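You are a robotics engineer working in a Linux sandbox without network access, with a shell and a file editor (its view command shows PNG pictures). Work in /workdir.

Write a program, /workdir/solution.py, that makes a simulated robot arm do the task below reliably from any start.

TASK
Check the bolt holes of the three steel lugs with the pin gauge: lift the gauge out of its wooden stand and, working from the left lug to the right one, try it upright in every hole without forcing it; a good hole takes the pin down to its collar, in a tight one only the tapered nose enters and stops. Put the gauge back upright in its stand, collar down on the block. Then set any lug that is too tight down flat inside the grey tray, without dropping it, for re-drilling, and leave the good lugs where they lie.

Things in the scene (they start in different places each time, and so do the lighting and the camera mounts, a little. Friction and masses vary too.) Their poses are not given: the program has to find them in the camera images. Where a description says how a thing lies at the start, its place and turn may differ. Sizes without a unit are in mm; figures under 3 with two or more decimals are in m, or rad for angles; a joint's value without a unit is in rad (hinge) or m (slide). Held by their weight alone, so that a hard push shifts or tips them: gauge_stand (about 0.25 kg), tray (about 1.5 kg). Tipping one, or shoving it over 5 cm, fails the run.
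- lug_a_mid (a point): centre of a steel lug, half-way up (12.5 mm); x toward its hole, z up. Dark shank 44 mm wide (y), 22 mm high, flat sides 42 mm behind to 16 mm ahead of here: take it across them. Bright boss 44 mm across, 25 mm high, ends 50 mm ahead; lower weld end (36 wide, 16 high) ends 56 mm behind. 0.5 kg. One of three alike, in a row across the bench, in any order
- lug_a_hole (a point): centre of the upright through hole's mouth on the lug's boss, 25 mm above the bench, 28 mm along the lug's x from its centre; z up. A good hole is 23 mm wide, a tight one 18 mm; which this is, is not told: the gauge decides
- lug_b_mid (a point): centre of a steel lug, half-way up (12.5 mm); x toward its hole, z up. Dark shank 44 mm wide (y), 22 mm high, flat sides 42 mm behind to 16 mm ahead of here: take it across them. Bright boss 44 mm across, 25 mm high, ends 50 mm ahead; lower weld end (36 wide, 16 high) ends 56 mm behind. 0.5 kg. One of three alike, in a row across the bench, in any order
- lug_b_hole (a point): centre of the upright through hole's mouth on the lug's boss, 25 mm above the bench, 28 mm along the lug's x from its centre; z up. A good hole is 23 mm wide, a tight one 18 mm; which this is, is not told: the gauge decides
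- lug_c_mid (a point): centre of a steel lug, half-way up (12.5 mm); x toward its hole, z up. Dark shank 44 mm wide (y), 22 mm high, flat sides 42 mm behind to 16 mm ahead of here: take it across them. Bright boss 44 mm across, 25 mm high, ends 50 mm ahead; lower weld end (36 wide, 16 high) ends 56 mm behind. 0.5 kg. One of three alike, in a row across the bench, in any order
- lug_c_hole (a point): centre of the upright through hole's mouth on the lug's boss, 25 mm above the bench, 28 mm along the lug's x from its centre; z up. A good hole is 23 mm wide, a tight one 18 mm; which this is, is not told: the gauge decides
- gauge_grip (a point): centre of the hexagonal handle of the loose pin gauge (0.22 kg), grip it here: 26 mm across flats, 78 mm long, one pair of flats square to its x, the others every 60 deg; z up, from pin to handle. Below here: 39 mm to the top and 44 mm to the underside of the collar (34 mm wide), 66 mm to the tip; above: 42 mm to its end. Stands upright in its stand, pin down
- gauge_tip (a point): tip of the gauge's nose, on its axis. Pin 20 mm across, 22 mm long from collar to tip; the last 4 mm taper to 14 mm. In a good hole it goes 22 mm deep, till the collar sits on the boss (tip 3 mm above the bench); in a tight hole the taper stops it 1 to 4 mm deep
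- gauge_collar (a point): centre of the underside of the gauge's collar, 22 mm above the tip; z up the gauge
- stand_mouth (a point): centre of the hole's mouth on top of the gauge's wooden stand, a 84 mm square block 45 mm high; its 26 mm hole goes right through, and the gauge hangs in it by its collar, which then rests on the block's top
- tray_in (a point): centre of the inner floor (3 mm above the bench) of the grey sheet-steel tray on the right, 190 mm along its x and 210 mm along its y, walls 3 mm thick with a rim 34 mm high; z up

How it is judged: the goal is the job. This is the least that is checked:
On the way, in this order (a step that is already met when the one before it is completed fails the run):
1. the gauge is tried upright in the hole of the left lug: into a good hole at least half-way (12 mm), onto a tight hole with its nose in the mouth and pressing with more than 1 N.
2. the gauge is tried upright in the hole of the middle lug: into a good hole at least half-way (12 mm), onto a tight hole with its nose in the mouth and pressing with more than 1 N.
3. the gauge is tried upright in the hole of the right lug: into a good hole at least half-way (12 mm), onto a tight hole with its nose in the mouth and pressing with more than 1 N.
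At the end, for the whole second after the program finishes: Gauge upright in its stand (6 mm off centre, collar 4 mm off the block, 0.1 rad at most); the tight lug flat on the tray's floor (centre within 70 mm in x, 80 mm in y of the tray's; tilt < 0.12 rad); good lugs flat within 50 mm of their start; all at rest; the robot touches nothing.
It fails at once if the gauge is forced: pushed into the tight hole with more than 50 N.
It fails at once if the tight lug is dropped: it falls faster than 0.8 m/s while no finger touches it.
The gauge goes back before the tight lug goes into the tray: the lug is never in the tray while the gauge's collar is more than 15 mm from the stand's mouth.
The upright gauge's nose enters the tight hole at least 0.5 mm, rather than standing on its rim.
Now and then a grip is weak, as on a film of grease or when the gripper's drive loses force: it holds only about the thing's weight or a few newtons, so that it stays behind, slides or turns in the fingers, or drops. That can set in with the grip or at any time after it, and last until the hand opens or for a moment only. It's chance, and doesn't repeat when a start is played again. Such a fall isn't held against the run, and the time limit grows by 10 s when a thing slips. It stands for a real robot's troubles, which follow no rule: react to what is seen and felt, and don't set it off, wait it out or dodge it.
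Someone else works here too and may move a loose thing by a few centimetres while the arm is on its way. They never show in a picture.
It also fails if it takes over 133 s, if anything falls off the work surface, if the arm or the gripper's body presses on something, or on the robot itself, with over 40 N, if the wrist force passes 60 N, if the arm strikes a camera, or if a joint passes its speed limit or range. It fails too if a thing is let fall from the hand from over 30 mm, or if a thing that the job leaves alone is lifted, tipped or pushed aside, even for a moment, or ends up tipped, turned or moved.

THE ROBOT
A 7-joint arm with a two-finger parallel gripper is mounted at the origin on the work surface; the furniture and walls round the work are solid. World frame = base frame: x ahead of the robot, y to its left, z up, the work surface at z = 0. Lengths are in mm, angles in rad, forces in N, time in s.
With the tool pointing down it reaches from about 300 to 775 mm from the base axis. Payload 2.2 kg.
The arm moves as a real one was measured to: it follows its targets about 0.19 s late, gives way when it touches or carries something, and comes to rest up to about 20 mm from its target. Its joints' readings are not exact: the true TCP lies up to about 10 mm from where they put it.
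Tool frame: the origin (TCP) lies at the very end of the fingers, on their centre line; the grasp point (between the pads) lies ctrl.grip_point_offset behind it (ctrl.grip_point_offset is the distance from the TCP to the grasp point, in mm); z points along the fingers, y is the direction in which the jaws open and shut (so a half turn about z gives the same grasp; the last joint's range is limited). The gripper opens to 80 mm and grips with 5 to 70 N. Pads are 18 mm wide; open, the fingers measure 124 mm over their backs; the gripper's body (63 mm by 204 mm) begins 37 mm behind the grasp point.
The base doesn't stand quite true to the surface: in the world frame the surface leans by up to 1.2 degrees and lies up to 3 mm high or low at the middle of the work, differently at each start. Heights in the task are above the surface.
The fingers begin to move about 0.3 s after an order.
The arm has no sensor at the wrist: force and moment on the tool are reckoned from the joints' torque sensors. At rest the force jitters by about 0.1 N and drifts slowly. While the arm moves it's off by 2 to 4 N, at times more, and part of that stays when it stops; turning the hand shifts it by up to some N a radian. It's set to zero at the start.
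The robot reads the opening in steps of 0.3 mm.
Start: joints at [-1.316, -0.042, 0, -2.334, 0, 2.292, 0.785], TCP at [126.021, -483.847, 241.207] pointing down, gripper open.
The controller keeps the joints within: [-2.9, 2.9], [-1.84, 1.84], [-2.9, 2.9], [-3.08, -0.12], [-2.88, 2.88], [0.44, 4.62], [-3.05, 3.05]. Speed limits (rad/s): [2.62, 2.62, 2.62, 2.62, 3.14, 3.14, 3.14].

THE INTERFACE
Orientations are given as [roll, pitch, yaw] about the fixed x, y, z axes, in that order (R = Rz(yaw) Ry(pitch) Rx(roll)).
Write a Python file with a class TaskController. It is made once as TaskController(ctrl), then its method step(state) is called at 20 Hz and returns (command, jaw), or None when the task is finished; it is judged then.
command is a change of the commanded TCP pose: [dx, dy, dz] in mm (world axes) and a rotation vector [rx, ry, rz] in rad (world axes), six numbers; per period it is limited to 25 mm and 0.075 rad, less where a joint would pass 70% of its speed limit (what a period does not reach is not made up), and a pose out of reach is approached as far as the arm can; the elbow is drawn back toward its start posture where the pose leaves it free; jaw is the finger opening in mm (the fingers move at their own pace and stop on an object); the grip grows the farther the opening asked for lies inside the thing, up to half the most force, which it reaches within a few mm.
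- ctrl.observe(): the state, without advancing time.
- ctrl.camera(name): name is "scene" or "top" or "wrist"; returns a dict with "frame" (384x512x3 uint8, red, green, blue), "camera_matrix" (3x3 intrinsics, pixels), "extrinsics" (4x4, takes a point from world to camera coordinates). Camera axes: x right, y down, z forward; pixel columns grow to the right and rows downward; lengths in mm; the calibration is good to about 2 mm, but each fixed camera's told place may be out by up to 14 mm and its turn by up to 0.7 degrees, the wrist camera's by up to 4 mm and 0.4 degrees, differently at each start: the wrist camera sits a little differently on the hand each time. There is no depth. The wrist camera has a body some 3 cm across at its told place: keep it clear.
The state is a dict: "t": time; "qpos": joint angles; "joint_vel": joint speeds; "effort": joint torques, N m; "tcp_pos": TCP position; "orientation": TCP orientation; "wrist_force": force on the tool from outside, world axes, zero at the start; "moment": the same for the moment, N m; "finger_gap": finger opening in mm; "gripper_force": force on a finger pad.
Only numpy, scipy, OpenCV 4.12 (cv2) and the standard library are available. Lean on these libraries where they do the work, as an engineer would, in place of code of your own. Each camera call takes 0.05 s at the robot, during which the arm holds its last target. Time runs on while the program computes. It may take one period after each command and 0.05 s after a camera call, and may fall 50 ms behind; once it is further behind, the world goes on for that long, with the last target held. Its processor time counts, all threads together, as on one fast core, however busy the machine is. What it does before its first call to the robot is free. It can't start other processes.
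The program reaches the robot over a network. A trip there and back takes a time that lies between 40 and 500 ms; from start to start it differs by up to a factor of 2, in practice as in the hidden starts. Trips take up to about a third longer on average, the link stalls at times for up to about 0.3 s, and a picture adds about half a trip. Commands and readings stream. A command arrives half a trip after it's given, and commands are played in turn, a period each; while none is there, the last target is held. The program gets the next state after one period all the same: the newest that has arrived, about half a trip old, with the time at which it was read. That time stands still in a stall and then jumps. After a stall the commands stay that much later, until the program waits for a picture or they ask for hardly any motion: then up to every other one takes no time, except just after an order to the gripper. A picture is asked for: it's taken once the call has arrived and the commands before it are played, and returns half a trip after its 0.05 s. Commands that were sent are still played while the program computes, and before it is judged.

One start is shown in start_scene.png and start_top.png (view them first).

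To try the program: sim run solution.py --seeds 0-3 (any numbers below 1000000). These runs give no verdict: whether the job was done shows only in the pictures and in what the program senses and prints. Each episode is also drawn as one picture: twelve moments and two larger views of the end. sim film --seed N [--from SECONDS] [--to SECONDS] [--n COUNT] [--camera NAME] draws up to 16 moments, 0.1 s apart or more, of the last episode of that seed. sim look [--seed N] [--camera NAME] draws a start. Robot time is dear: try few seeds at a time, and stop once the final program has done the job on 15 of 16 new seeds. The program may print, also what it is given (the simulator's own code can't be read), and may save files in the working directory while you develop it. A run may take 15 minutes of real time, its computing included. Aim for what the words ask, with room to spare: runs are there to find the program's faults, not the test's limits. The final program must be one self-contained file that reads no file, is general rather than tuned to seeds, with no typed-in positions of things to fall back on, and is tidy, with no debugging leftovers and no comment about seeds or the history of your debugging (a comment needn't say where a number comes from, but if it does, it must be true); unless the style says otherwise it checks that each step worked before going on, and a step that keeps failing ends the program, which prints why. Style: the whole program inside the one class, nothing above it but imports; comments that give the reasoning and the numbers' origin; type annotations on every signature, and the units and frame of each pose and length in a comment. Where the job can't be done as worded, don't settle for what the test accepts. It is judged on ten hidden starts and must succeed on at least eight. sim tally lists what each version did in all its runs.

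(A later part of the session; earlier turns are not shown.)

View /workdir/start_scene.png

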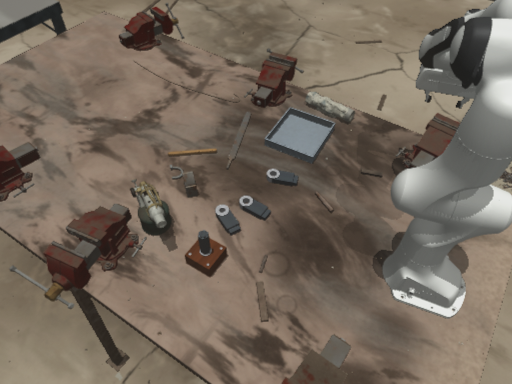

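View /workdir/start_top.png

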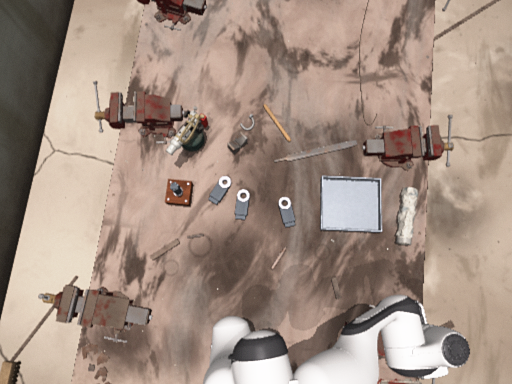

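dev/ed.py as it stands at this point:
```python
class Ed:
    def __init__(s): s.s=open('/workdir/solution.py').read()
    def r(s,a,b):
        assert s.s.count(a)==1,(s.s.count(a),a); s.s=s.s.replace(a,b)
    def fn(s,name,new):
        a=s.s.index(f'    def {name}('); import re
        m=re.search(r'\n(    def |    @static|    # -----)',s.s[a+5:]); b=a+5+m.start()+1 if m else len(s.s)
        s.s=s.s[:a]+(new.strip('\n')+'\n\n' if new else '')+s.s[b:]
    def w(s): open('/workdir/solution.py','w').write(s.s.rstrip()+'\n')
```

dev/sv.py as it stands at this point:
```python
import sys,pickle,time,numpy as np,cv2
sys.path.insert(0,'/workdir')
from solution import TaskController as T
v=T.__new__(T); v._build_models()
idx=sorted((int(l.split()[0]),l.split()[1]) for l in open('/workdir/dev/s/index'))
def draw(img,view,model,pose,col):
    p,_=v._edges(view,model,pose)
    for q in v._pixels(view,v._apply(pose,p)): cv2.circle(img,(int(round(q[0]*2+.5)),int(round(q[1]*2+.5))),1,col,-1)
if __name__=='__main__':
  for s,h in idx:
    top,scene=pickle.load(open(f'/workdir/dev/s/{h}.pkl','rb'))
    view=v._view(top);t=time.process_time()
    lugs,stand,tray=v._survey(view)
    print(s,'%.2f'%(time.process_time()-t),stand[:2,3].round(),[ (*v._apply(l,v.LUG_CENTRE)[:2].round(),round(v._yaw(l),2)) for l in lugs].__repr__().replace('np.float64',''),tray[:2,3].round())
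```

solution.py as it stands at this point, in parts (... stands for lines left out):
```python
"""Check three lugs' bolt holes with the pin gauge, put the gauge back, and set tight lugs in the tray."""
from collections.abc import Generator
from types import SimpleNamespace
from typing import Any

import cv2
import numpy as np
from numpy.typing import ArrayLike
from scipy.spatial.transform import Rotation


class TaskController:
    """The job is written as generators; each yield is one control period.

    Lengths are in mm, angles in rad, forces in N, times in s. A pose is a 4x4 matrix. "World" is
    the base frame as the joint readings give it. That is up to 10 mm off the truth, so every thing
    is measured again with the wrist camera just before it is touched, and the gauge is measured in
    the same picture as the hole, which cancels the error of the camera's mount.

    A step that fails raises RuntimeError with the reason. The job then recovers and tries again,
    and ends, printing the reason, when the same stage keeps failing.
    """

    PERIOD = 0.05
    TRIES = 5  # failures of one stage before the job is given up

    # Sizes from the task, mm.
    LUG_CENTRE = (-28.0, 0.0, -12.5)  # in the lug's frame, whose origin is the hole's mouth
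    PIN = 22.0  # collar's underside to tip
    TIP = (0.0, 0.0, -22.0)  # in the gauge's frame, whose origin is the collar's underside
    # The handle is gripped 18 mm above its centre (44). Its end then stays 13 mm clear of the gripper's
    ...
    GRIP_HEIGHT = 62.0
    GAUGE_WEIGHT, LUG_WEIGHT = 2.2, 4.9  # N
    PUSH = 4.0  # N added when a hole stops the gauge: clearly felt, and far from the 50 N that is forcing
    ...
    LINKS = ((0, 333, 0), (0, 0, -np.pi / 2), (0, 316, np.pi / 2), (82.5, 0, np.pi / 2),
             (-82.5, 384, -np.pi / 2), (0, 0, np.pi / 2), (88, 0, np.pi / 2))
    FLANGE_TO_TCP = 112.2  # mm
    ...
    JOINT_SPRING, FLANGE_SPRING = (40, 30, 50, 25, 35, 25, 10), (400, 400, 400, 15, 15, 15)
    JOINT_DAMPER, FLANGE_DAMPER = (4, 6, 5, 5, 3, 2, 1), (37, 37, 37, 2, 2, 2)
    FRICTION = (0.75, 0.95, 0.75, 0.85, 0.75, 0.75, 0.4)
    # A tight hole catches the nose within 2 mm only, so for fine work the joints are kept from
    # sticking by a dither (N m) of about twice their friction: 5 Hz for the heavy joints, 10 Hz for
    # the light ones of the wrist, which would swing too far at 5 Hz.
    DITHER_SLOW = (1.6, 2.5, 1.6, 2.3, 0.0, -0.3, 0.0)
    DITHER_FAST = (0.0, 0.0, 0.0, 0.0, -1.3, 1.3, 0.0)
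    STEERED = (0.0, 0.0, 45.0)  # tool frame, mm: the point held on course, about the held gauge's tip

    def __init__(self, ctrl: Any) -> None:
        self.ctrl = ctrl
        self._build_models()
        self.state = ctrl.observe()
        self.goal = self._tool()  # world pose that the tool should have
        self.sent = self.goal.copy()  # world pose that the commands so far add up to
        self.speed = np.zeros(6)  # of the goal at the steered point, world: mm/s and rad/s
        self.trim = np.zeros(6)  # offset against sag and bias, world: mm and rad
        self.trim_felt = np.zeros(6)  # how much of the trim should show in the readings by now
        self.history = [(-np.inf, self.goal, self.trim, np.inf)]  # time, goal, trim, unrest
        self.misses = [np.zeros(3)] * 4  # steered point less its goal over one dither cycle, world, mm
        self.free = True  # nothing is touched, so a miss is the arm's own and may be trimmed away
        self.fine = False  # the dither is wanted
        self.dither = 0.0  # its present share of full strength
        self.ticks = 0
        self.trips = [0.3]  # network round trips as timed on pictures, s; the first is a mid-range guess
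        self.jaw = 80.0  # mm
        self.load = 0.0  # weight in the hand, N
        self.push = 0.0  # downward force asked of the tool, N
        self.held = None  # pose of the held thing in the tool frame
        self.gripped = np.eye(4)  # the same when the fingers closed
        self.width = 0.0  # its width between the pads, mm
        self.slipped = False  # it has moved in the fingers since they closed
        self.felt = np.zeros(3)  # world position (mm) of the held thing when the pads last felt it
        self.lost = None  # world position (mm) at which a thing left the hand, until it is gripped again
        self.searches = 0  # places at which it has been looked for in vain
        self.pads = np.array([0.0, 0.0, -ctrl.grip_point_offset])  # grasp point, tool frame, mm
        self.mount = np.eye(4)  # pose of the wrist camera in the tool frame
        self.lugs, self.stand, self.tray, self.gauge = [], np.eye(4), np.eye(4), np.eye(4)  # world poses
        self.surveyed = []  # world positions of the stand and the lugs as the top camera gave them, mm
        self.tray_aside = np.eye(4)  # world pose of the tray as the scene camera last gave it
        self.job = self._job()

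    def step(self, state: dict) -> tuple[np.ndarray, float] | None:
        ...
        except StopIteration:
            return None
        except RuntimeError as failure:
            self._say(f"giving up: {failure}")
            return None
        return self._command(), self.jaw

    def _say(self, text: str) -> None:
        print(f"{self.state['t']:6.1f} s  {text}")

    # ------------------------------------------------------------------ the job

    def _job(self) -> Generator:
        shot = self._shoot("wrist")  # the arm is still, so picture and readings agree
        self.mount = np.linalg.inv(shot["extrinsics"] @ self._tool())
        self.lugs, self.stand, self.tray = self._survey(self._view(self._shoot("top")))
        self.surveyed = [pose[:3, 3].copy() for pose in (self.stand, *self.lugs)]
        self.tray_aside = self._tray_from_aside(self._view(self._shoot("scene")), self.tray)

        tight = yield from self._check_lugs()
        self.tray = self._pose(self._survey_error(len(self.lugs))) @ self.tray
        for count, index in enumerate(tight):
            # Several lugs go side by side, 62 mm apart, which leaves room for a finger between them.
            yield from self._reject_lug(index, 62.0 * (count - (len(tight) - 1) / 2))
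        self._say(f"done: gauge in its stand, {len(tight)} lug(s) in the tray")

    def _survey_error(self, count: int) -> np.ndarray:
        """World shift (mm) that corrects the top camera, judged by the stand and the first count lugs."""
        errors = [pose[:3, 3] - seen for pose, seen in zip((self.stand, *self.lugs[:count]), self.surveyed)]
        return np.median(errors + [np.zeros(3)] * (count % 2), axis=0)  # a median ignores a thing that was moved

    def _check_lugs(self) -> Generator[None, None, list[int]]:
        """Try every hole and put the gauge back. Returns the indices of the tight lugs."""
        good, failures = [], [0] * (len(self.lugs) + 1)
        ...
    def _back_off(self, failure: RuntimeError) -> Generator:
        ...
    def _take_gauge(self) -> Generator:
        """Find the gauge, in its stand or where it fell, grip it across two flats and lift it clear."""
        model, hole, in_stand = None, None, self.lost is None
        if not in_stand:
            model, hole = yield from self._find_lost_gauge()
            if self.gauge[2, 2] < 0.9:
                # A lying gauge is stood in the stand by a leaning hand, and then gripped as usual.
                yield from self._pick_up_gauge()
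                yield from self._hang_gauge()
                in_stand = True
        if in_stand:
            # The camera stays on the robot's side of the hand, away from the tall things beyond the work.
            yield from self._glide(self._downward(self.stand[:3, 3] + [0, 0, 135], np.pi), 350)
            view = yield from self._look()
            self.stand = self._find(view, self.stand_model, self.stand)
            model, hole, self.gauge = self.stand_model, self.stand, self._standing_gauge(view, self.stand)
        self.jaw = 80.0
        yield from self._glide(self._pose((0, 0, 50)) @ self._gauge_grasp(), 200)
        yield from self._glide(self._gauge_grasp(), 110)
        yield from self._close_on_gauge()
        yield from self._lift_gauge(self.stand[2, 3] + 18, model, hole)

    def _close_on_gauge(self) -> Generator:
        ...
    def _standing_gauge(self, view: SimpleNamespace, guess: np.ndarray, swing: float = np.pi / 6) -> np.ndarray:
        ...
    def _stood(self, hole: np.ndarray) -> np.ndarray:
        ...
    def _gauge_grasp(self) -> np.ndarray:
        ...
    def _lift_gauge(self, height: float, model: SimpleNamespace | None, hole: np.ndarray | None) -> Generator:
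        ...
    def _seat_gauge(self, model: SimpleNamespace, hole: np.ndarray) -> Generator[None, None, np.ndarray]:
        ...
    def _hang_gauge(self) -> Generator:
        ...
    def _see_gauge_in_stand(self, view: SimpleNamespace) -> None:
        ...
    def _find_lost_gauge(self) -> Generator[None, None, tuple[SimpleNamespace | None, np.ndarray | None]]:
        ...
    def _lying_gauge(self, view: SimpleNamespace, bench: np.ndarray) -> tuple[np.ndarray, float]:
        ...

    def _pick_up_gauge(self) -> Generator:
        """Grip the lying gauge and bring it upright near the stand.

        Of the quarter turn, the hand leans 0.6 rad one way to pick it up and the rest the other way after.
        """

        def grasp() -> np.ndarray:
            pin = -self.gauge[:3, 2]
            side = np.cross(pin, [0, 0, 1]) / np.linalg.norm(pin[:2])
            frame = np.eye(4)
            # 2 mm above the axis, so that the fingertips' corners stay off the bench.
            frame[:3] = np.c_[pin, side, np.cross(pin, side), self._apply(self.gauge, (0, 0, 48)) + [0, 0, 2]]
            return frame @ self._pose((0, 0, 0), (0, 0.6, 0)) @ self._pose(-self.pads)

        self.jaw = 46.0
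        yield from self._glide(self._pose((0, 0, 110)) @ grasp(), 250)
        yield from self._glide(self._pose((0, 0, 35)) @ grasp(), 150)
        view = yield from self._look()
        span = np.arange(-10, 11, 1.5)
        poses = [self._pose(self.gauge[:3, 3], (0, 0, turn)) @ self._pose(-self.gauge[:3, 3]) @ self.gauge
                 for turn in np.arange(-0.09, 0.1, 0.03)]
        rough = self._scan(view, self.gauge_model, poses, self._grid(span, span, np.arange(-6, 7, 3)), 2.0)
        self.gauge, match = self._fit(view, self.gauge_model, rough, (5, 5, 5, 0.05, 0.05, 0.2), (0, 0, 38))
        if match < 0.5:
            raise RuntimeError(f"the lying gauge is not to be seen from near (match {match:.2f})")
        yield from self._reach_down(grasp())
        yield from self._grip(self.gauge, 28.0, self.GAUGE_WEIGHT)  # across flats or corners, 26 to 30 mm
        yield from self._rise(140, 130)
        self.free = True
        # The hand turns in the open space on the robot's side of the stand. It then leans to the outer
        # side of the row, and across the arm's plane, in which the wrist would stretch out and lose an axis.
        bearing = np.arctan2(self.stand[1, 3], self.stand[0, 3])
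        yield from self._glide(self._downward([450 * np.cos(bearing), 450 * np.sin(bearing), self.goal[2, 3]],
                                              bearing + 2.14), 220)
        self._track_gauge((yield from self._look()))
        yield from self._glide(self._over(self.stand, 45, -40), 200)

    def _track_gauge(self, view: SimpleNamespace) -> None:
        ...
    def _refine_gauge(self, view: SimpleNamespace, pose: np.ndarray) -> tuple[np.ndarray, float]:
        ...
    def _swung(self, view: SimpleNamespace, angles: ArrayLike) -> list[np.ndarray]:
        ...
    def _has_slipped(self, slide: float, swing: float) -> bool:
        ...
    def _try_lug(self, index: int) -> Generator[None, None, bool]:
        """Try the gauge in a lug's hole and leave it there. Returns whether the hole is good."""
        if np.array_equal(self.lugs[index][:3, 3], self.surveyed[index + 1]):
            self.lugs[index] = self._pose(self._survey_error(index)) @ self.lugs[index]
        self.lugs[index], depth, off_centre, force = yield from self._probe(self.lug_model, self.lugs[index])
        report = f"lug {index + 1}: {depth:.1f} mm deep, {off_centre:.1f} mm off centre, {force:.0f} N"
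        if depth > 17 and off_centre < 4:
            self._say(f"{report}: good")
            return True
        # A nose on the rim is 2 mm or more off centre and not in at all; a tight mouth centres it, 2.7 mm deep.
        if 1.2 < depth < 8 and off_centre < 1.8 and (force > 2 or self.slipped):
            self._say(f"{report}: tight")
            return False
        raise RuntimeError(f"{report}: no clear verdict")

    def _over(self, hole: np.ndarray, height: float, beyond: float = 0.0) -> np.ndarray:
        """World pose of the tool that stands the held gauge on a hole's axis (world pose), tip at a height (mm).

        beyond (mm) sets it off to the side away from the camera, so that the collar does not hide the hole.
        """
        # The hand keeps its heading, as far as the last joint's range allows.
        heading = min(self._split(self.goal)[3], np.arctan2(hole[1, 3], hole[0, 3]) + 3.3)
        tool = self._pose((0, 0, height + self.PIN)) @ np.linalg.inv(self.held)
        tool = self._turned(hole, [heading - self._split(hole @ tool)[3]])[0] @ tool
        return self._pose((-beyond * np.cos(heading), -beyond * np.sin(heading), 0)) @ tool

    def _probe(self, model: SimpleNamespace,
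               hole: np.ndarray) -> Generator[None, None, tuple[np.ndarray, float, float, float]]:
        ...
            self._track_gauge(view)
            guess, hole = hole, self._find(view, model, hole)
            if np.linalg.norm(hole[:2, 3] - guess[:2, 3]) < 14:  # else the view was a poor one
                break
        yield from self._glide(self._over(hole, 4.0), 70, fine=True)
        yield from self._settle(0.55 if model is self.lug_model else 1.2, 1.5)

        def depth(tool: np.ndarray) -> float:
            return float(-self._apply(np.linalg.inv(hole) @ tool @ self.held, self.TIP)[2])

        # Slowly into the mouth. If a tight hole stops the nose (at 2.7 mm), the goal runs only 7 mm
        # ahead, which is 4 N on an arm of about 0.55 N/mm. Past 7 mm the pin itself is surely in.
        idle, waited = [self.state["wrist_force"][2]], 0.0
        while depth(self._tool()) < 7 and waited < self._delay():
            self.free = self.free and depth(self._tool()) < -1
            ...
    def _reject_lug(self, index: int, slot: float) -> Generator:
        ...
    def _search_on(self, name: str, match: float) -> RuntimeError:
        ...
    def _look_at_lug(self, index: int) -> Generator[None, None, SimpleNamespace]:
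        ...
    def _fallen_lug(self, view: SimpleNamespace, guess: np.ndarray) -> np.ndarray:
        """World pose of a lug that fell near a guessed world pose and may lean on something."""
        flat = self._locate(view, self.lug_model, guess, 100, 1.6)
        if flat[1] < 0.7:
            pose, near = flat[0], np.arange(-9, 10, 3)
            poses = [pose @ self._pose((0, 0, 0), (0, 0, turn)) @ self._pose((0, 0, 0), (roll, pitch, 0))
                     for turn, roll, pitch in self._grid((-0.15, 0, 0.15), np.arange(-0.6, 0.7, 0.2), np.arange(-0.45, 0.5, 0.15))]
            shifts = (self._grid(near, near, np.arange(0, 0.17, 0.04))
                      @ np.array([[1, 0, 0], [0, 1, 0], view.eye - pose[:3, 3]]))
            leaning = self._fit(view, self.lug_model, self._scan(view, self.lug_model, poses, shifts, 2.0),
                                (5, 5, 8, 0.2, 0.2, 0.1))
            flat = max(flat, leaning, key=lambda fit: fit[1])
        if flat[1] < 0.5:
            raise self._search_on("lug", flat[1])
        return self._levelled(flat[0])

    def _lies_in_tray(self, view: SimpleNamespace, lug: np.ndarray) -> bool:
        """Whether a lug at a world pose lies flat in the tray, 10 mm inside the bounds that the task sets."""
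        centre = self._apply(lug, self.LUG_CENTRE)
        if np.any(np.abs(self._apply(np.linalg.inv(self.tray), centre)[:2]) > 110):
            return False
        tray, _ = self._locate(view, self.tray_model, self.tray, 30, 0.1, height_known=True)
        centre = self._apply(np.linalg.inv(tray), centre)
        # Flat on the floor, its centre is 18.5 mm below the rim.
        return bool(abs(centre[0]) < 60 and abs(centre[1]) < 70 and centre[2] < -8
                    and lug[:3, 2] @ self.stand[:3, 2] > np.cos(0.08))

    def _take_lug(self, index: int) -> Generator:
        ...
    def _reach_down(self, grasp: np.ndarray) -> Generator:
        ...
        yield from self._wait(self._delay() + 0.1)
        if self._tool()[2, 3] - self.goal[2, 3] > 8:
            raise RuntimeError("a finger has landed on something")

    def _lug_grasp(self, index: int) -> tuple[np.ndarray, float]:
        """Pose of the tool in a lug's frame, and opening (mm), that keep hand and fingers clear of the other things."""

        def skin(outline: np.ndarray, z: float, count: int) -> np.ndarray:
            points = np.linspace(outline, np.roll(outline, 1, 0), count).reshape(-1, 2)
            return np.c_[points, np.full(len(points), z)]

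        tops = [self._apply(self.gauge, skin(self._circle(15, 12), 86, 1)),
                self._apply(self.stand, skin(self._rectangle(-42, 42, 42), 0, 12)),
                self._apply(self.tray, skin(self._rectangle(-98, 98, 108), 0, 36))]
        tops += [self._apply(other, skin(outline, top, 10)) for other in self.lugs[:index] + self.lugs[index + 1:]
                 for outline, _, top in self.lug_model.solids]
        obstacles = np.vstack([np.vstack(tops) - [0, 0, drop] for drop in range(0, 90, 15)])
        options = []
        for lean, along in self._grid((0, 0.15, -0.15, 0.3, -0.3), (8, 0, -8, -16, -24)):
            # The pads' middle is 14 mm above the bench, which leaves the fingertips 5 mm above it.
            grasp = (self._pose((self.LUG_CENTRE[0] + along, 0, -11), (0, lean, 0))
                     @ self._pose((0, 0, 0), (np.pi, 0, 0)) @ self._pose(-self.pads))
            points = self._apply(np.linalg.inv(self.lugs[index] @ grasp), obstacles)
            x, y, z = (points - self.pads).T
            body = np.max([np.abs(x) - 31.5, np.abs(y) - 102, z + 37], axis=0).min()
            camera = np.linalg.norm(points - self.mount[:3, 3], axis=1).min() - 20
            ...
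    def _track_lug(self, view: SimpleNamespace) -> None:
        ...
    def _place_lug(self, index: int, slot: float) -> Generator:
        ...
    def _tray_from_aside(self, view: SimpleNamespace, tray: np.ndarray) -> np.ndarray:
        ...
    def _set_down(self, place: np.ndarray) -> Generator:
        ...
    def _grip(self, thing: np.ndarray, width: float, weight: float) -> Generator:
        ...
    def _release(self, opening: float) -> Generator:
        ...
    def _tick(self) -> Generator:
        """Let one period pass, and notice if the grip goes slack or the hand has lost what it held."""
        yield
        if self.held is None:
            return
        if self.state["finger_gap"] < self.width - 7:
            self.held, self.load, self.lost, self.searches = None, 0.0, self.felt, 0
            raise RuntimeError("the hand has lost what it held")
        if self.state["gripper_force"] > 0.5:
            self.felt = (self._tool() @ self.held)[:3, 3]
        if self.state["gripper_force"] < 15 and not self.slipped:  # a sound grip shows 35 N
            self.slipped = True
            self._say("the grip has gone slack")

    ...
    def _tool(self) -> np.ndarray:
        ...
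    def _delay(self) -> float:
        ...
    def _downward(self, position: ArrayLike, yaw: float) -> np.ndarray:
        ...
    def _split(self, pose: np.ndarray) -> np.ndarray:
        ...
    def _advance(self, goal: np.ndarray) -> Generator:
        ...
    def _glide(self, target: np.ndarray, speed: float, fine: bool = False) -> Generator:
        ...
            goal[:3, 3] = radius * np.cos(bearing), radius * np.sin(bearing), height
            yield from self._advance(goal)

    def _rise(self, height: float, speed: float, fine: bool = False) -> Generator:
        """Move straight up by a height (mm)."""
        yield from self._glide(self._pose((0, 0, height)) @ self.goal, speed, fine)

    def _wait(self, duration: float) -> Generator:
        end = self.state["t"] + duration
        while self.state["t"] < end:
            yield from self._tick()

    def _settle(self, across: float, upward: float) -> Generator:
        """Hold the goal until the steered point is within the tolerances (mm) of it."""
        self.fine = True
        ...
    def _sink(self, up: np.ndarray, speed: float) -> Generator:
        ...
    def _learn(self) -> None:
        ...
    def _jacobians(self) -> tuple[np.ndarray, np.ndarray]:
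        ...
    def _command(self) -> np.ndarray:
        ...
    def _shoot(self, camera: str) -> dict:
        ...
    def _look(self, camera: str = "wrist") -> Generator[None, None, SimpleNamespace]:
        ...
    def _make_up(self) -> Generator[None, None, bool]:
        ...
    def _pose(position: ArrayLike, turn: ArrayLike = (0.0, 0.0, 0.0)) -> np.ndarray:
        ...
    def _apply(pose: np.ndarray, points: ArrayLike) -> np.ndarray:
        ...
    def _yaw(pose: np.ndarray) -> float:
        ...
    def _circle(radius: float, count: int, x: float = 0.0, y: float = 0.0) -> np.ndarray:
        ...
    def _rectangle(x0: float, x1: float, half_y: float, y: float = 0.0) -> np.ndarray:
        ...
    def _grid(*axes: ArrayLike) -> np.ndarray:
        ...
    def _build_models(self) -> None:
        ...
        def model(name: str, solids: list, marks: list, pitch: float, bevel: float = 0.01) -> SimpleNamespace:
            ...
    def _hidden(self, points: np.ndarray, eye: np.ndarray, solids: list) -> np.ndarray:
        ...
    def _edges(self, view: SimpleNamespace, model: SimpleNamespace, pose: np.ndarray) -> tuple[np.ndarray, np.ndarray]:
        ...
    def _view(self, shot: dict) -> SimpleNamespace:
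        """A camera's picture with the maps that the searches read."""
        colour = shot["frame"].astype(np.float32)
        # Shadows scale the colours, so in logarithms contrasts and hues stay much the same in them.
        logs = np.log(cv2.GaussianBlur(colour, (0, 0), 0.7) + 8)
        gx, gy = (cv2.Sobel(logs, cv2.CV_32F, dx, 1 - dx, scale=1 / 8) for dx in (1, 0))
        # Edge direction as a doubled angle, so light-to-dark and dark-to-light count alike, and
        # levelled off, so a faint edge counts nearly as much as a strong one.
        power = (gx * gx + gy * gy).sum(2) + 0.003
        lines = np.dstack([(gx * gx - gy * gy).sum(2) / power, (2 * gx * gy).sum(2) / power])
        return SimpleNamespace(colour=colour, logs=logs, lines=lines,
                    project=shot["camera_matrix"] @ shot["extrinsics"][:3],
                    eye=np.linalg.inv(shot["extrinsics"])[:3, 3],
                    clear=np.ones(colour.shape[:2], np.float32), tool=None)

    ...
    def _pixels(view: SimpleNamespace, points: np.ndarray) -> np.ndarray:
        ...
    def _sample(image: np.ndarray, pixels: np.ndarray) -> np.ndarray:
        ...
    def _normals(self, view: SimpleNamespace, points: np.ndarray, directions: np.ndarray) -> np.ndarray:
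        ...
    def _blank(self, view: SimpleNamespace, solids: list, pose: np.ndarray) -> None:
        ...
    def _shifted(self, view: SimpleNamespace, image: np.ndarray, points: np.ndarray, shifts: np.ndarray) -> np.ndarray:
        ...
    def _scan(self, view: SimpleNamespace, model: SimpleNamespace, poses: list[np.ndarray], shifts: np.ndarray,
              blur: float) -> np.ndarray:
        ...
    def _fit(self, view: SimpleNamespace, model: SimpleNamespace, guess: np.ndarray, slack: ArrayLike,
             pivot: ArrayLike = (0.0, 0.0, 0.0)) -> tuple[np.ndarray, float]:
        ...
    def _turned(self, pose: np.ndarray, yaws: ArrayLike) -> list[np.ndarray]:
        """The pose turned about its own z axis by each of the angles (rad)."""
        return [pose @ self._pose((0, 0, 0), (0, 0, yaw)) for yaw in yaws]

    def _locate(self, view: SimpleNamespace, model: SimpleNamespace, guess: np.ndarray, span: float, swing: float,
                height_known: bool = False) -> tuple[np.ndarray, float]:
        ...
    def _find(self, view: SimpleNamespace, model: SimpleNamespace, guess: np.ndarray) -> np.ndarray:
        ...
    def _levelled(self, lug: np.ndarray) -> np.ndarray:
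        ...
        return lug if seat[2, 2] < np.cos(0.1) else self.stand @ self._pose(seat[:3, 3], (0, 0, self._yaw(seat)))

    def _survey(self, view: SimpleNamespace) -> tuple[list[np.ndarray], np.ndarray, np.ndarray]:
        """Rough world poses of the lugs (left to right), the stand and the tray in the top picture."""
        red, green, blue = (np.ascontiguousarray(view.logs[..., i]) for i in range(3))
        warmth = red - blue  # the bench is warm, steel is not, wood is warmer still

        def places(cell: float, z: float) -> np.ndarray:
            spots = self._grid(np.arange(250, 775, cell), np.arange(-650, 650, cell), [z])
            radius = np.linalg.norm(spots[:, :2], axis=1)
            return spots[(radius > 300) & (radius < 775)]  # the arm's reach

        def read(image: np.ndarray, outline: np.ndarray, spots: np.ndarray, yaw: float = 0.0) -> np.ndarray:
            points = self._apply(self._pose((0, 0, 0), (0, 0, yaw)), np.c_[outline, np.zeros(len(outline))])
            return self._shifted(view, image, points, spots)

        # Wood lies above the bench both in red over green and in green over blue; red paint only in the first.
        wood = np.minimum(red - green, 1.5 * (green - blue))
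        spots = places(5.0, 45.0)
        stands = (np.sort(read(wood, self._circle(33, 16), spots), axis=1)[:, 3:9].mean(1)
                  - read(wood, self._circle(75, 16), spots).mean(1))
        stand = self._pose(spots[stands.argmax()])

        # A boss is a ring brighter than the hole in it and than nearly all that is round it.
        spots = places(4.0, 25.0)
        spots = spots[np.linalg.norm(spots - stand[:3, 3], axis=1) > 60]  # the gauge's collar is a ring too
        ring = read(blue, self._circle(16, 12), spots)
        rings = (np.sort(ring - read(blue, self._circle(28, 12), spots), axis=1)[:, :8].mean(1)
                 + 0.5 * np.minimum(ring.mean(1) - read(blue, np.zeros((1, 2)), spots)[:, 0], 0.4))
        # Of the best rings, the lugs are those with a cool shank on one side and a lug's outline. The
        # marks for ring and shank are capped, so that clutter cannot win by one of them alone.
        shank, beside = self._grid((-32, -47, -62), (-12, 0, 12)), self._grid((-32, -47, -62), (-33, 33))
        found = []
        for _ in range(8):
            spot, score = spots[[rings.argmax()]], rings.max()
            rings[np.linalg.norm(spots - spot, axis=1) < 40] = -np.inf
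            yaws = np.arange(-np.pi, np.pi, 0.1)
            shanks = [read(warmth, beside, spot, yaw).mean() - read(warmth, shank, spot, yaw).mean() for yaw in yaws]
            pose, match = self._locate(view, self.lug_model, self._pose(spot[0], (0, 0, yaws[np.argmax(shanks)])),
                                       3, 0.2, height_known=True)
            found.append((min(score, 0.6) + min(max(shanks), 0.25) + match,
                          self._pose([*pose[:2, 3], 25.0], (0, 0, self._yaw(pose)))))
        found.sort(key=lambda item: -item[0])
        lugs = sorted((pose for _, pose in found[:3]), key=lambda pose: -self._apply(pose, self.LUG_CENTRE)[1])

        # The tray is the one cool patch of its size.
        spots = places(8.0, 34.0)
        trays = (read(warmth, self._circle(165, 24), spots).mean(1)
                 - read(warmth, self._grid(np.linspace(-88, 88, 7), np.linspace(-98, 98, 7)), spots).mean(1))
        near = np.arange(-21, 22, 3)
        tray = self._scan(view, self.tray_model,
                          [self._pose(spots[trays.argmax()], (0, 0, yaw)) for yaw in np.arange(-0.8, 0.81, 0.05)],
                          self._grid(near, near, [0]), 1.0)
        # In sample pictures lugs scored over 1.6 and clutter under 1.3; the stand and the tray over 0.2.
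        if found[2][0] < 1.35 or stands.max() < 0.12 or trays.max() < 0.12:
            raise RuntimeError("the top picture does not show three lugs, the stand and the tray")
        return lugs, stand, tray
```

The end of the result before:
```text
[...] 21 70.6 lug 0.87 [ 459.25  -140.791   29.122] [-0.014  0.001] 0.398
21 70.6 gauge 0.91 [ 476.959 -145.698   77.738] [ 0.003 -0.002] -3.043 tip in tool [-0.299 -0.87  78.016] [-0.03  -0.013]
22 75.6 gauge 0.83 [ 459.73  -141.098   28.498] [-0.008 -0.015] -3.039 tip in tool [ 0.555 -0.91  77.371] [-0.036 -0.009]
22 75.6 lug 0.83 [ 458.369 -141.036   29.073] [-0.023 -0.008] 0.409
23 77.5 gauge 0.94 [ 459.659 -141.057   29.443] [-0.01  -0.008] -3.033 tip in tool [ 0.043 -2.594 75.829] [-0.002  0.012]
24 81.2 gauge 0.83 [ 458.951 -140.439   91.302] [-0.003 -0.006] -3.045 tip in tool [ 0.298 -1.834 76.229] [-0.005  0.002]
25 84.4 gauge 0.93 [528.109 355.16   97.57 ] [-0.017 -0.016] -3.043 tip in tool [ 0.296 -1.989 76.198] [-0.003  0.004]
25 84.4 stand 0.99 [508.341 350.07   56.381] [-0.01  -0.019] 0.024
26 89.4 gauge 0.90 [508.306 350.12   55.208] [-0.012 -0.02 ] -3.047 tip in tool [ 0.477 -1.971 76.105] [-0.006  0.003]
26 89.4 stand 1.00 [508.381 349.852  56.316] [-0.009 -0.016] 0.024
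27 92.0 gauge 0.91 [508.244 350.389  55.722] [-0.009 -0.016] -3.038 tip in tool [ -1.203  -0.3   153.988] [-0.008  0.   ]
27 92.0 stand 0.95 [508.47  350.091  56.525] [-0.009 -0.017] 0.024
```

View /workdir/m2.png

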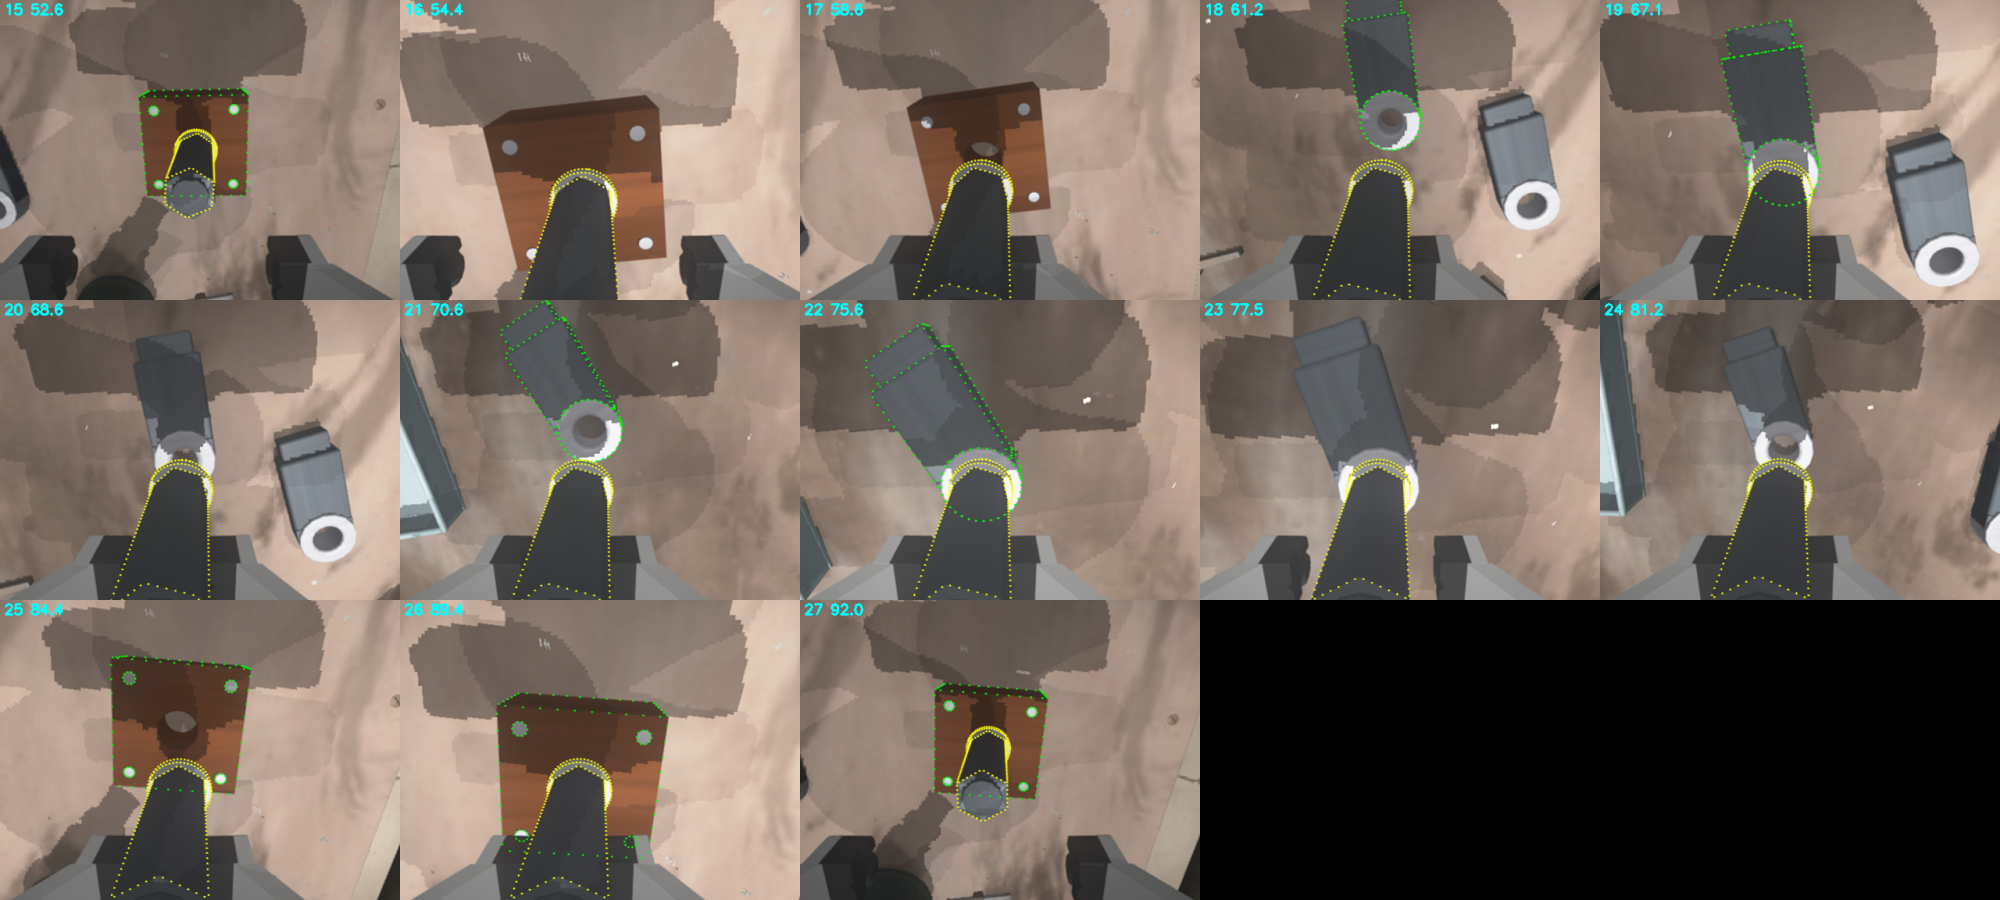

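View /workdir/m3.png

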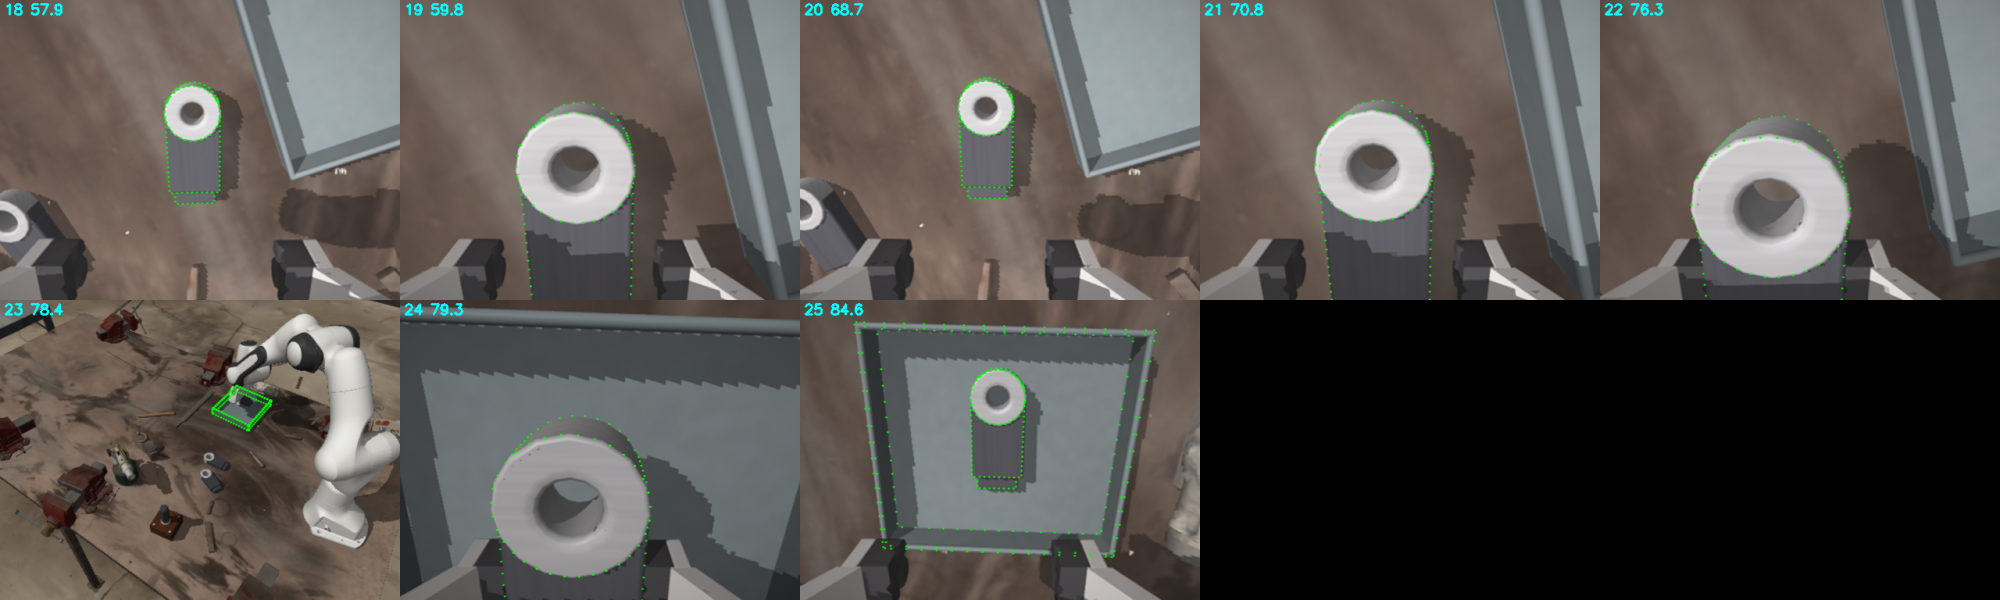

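```bash
cd /workdir && awk 'length>120{print FILENAME":"FNR": "$0}' solution.py; grep -n "lambda" solution.py; python3 - <<'E'
import ast
t=ast.parse(open('solution.py').read())
for n in ast.walk(t):
    if isinstance(n,ast.FunctionDef):
        if not ast.get_docstring(n): print('nodoc',n.name,n.lineno)
        if n.returns is None or any(a.annotation is None and a.arg!='self' for a in n.args.args): print('noann',n.name)
E
python3 -m pyflakes solution.py 2>&1 | head; python3 --version
```

```text
solution.py:385:             swung = [pose @ self._pose(foot, (0, angle, 0)) @ self._pose(-foot) for angle in np.arange(0.12, -0.12, -0.002)]
solution.py:532:                 self._blank(view, [(self._circle(20, 16), -1.0, 0.0)], other)  # without its boss it is not taken for this one
solution.py:542:                      for turn, roll, pitch in self._grid((-0.15, 0, 0.15), np.arange(-0.6, 0.7, 0.2), np.arange(-0.45, 0.5, 0.15))]
solution.py:762:         pace = np.convolve(np.ones(int(np.ceil(cruise / self.PERIOD))), np.hanning(round(1.3 * ramp / self.PERIOD) + 2)[1:-1])
solution.py:838:         shake = np.multiply(self.DITHER_SLOW, (1, 0, -1, 0)[self.ticks % 4]) + np.multiply(self.DITHER_FAST, (-1) ** self.ticks)
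solution.py:1046:         return np.concatenate([cv2.remap(image, u[i:i + 30000] / depth[i:i + 30000], v[i:i + 30000] / depth[i:i + 30000],
284:        self.gauge, match = max(fits, key=lambda fit: fit[1])
314:        return max(fits, key=lambda fit: fit[1])
364:            pose, match = max((pose, match), self._refine_gauge(view, rough), key=lambda fit: fit[1])
547:            flat = max(flat, leaning, key=lambda fit: fit[1])
621:        return max(options, key=lambda option: option[0])[1:]
1192:        found.sort(key=lambda item: -item[0])
1193:        lugs = sorted((pose for _, pose in found[:3]), key=lambda pose: -self._apply(pose, self.LUG_CENTRE)[1])
nodoc __init__ 53
nodoc _say 102
nodoc _job 107
nodoc _wait 773
nodoc grasp 322
nodoc depth 456
nodoc skin 597
nodoc places 1157
nodoc read 1162
Python 3.13.15
```

```bash
cd /workdir/dev && cp ../solution.py pre_tidy.py && cat > e.py <<'E'
from ed import Ed
e=Ed()
e.r('''"""Check three lugs' bolt holes with the pin gauge, put the gauge back, and set tight lugs in the tray."""
from collections.abc import Generator
''','''from collections.abc import Generator
from operator import itemgetter
''')
e.r('''    """The job is written as generators; each yield is one control period.

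''','''    """Check three lugs' bolt holes with the pin gauge, put the gauge back, and set tight lugs in the tray.

    The job is written as generators; each yield is one control period.

''')
e.r('''    A step that fails raises''','''    A thing is measured by fitting the edges of its model to a picture. The "match" of a fit is the
    share of the model's edge points that lie on an edge in the picture: mostly over 0.7 for the true
    thing, less where shadow or the hand covers it, so that about 0.5 is taken as the least.

    A step that fails raises''')
e.r("    PERIOD = 0.05\n","    PERIOD = 0.05  # s, from the 20 Hz of the calls\n")
e.r("4.9  # N\n","4.9  # N, from the task's 0.22 and 0.5 kg\n")
e.r('''    def __init__(self, ctrl: Any) -> None:
''','''    def __init__(self, ctrl: Any) -> None:
        """Start from the pose in which the arm stands, with nothing known of the things."""
''')
e.r("# time, goal, trim, unrest","# time, goal (world), trim, unrest")
e.r("self.jaw = 80.0  # mm\n","self.jaw = 80.0  # opening asked for, mm\n")
e.r('''    def _say(self, text: str) -> None:
''','''    def _say(self, text: str) -> None:
        """Print a line of the job's record, with its time."""
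''')
e.r('''    def _job(self) -> Generator:
''','''    def _job(self) -> Generator:
        """Survey the bench, check the holes, and bring the tight lugs into the tray."""
''')
e.r('''    def _wait(self, duration: float) -> Generator:
''','''    def _wait(self, duration: float) -> Generator:
        """Hold the goal for a time (s)."""
''')
e.r('''        def grasp() -> np.ndarray:
''','''        def grasp() -> np.ndarray:
            """World pose of the tool on the lying handle, about at its middle."""
''')
e.r('''        def depth(tool: np.ndarray) -> float:
''','''        def depth(tool: np.ndarray) -> float:
            """Depth (mm) of the tip below the hole's mouth, with the tool at a world pose."""
''')
e.r('''count: int) -> np.ndarray:
            points = np.linspace''','''count: int) -> np.ndarray:
            """Points (mm, the thing's frame) round an outline at a height z, count to a side."""
            points = np.linspace''')
e.r('''        def places(cell: float, z: float) -> np.ndarray:
''','''        def places(cell: float, z: float) -> np.ndarray:
            """World points (mm) within the arm's reach, cell apart, at a height z."""
''')
e.r("(radius < 775)]  # the arm's reach","(radius < 775)]")
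e.r('''yaw: float = 0.0) -> np.ndarray:
            points = self._apply''','''yaw: float = 0.0) -> np.ndarray:
            """The image read along a level outline (mm), turned by yaw (rad), round each of the world points."""
            points = self._apply''')
e.s=e.s.replace("key=lambda fit: fit[1]","key=itemgetter(1)").replace("key=lambda option: option[0]","key=itemgetter(0)")
e.r('''        found.sort(key=lambda item: -item[0])
        lugs = sorted((pose for _, pose in found[:3]), key=lambda pose: -self._apply(pose, self.LUG_CENTRE)[1])
''','''        found.sort(key=itemgetter(0), reverse=True)
        leftward = [self._apply(pose, self.LUG_CENTRE)[1] for _, pose in found[:3]]
        lugs = [found[index][1] for index in np.argsort(leftward)[::-1]]
''')
e.r('''(0, angle, 0)) @ self._pose(-foot) for angle in np.arange(0.12, -0.12, -0.002)]''','''(0, angle, 0)) @ self._pose(-foot)
                     for angle in np.arange(0.12, -0.12, -0.002)]''')
e.r('''                self._blank(view, [(self._circle(20, 16), -1.0, 0.0)], other)  # without its boss it is not taken for this one
''','''                # Without its boss, another lug is not taken for this one.
                self._blank(view, [(self._circle(20, 16), -1.0, 0.0)], other)
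''')
e.r('''            poses = [pose @ self._pose((0, 0, 0), (0, 0, turn)) @ self._pose((0, 0, 0), (roll, pitch, 0))
                     for turn, roll, pitch in self._grid((-0.15, 0, 0.15), np.arange(-0.6, 0.7, 0.2), np.arange(-0.45, 0.5, 0.15))]
''','''            leans = self._grid((-0.15, 0, 0.15), np.arange(-0.6, 0.7, 0.2), np.arange(-0.45, 0.5, 0.15))  # rad
            poses = [pose @ self._pose((0, 0, 0), (0, 0, turn)) @ self._pose((0, 0, 0), (roll, pitch, 0))
                     for turn, roll, pitch in leans]
''')
e.r('''        pace = np.convolve(np.ones(int(np.ceil(cruise / self.PERIOD))), np.hanning(round(1.3 * ramp / self.PERIOD) + 2)[1:-1])
''','''        pace = np.convolve(np.ones(int(np.ceil(cruise / self.PERIOD))),
                           np.hanning(round(1.3 * ramp / self.PERIOD) + 2)[1:-1])
''')
e.r('''[self.ticks % 4]) + np.multiply(self.DITHER_FAST, (-1) ** self.ticks)''','''[self.ticks % 4])
                 + np.multiply(self.DITHER_FAST, (-1) ** self.ticks))''')
e.r("shake = np.multiply","shake = (np.multiply")
e.r('''        return np.concatenate([cv2.remap(image, u[i:i + 30000] / depth[i:i + 30000], v[i:i + 30000] / depth[i:i + 30000],
                                         cv2.INTER_LINEAR) for i in range(0, len(shifts), 30000)])  # remap's size limit
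''','''        parts = [slice(first, first + 30000) for first in range(0, len(shifts), 30000)]  # remap takes 32766 rows
        return np.concatenate([cv2.remap(image, u[part] / depth[part], v[part] / depth[part], cv2.INTER_LINEAR)
                               for part in parts])
''')
e.r('''                    project=shot["camera_matrix"] @ shot["extrinsics"][:3],
                    eye=np.linalg.inv(shot["extrinsics"])[:3, 3],
                    clear=np.ones(colour.shape[:2], np.float32), tool=None)''','''                               project=shot["camera_matrix"] @ shot["extrinsics"][:3],  # world (mm) to pixels
                               eye=np.linalg.inv(shot["extrinsics"])[:3, 3],  # the camera's world position, mm
                               clear=np.ones(colour.shape[:2], np.float32),  # 0 where blanked out
                               tool=None)  # world pose of the tool, for wrist pictures''')
e.r('''It then leans to the outer
        # side of the row, and across the arm's plane, in which the wrist would stretch out and lose an axis.
''','''It then leans out to the left,
        # away from the lugs and 1 rad off the arm's own plane, in which the wrist would stretch out straight.
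''')
e.r('''"""The pose turned about its own z axis by each of the angles (rad)."""''','''"""A pose (any frame) turned about its own z axis by each of the angles (rad)."""''')
e.r('''        # The camera stays on the robot's side of the hand, away from the tall things beyond the work.
''','''        # The camera stays on the robot's side of the hand, away from the tall things beyond the work.
            # At this height the fingertips are some 50 mm above the handle's end.
''')
e.r('''        if depth > 17 and off_centre < 4:
''','''        # A good hole takes the pin 22 mm deep, with 1.5 mm of play; the rest is room for the error of measuring.
        if depth > 17 and off_centre < 4:
''')
e.r('''        # The hand keeps its heading, as far as the last joint's range allows.
''','''        # The hand keeps its heading, as far as the last joint's range allows with 0.5 rad to spare.
''')
e.r('''        # The tray is the one cool patch of its size.
''','''        # The tray is the one cool patch of its size, with warm bench round it.
''')
e.r('''        # A boss is a ring brighter than the hole in it and than nearly all that is round it.
''','''        # A boss (22 mm in radius) is a ring brighter than the hole in it and than nearly all that is round it.
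''')
e.r('''        if np.any(np.abs(self._apply(np.linalg.inv(self.tray), centre)[:2]) > 110):
''','''        if np.any(np.abs(self._apply(np.linalg.inv(self.tray), centre)[:2]) > 110):  # outside the walls
''')
e.r('''        if self.state["finger_gap"] < self.width - 7:
''','''        if self.state["finger_gap"] < self.width - 7:  # more than a turn of the hexagon in the pads explains
''')
e.r('''            x, y, z = (points - self.pads).T
''','''            x, y, z = (points - self.pads).T
            # Room (mm) round the gripper's body, of the task's size, the camera and the fingers.
''')
e.w()
E
python3 e.py; cd ..; awk 'length>120{print FILENAME":"FNR": "$0}' solution.py; python3 dev/sv.py | sed -n '1p;32p'; sed -n 1,20p solution.py; grep -n -B2 -A3 "At this height the fingertips" solution.py
```

```text
11 0.88 [430. 350.] [((405.0), (102.0), -0.44), ((439.0), (10.0), 0.02), ((463.0), (-171.0), -0.41)] [ 504. -347.]
42 1.00 [510. 345.] [((554.0), (145.0), 0.23), ((481.0), (47.0), 0.07), ((435.0), (-156.0), 0.41)] [ 434. -373.]
from collections.abc import Generator
from operator import itemgetter
from types import SimpleNamespace
from typing import Any

import cv2
import numpy as np
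from numpy.typing import ArrayLike
from scipy.spatial.transform import Rotation


class TaskController:
    """Check three lugs' bolt holes with the pin gauge, put the gauge back, and set tight lugs in the tray.

    The job is written as generators; each yield is one control period.

    Lengths are in mm, angles in rad, forces in N, times in s. A pose is a 4x4 matrix. "World" is
    the base frame as the joint readings give it. That is up to 10 mm off the truth, so every thing
    is measured again with the wrist camera just before it is touched, and the gauge is measured in
    the same picture as the hole, which cancels the error of the camera's mount.
185-        if in_stand:
186-            # The camera stays on the robot's side of the hand, away from the tall things beyond the work.
187:            # At this height the fingertips are some 50 mm above the handle's end.
188-            yield from self._glide(self._downward(self.stand[:3, 3] + [0, 0, 135], np.pi), 350)
189-            view = yield from self._look()
190-            self.stand = self._find(view, self.stand_model, self.stand)
```

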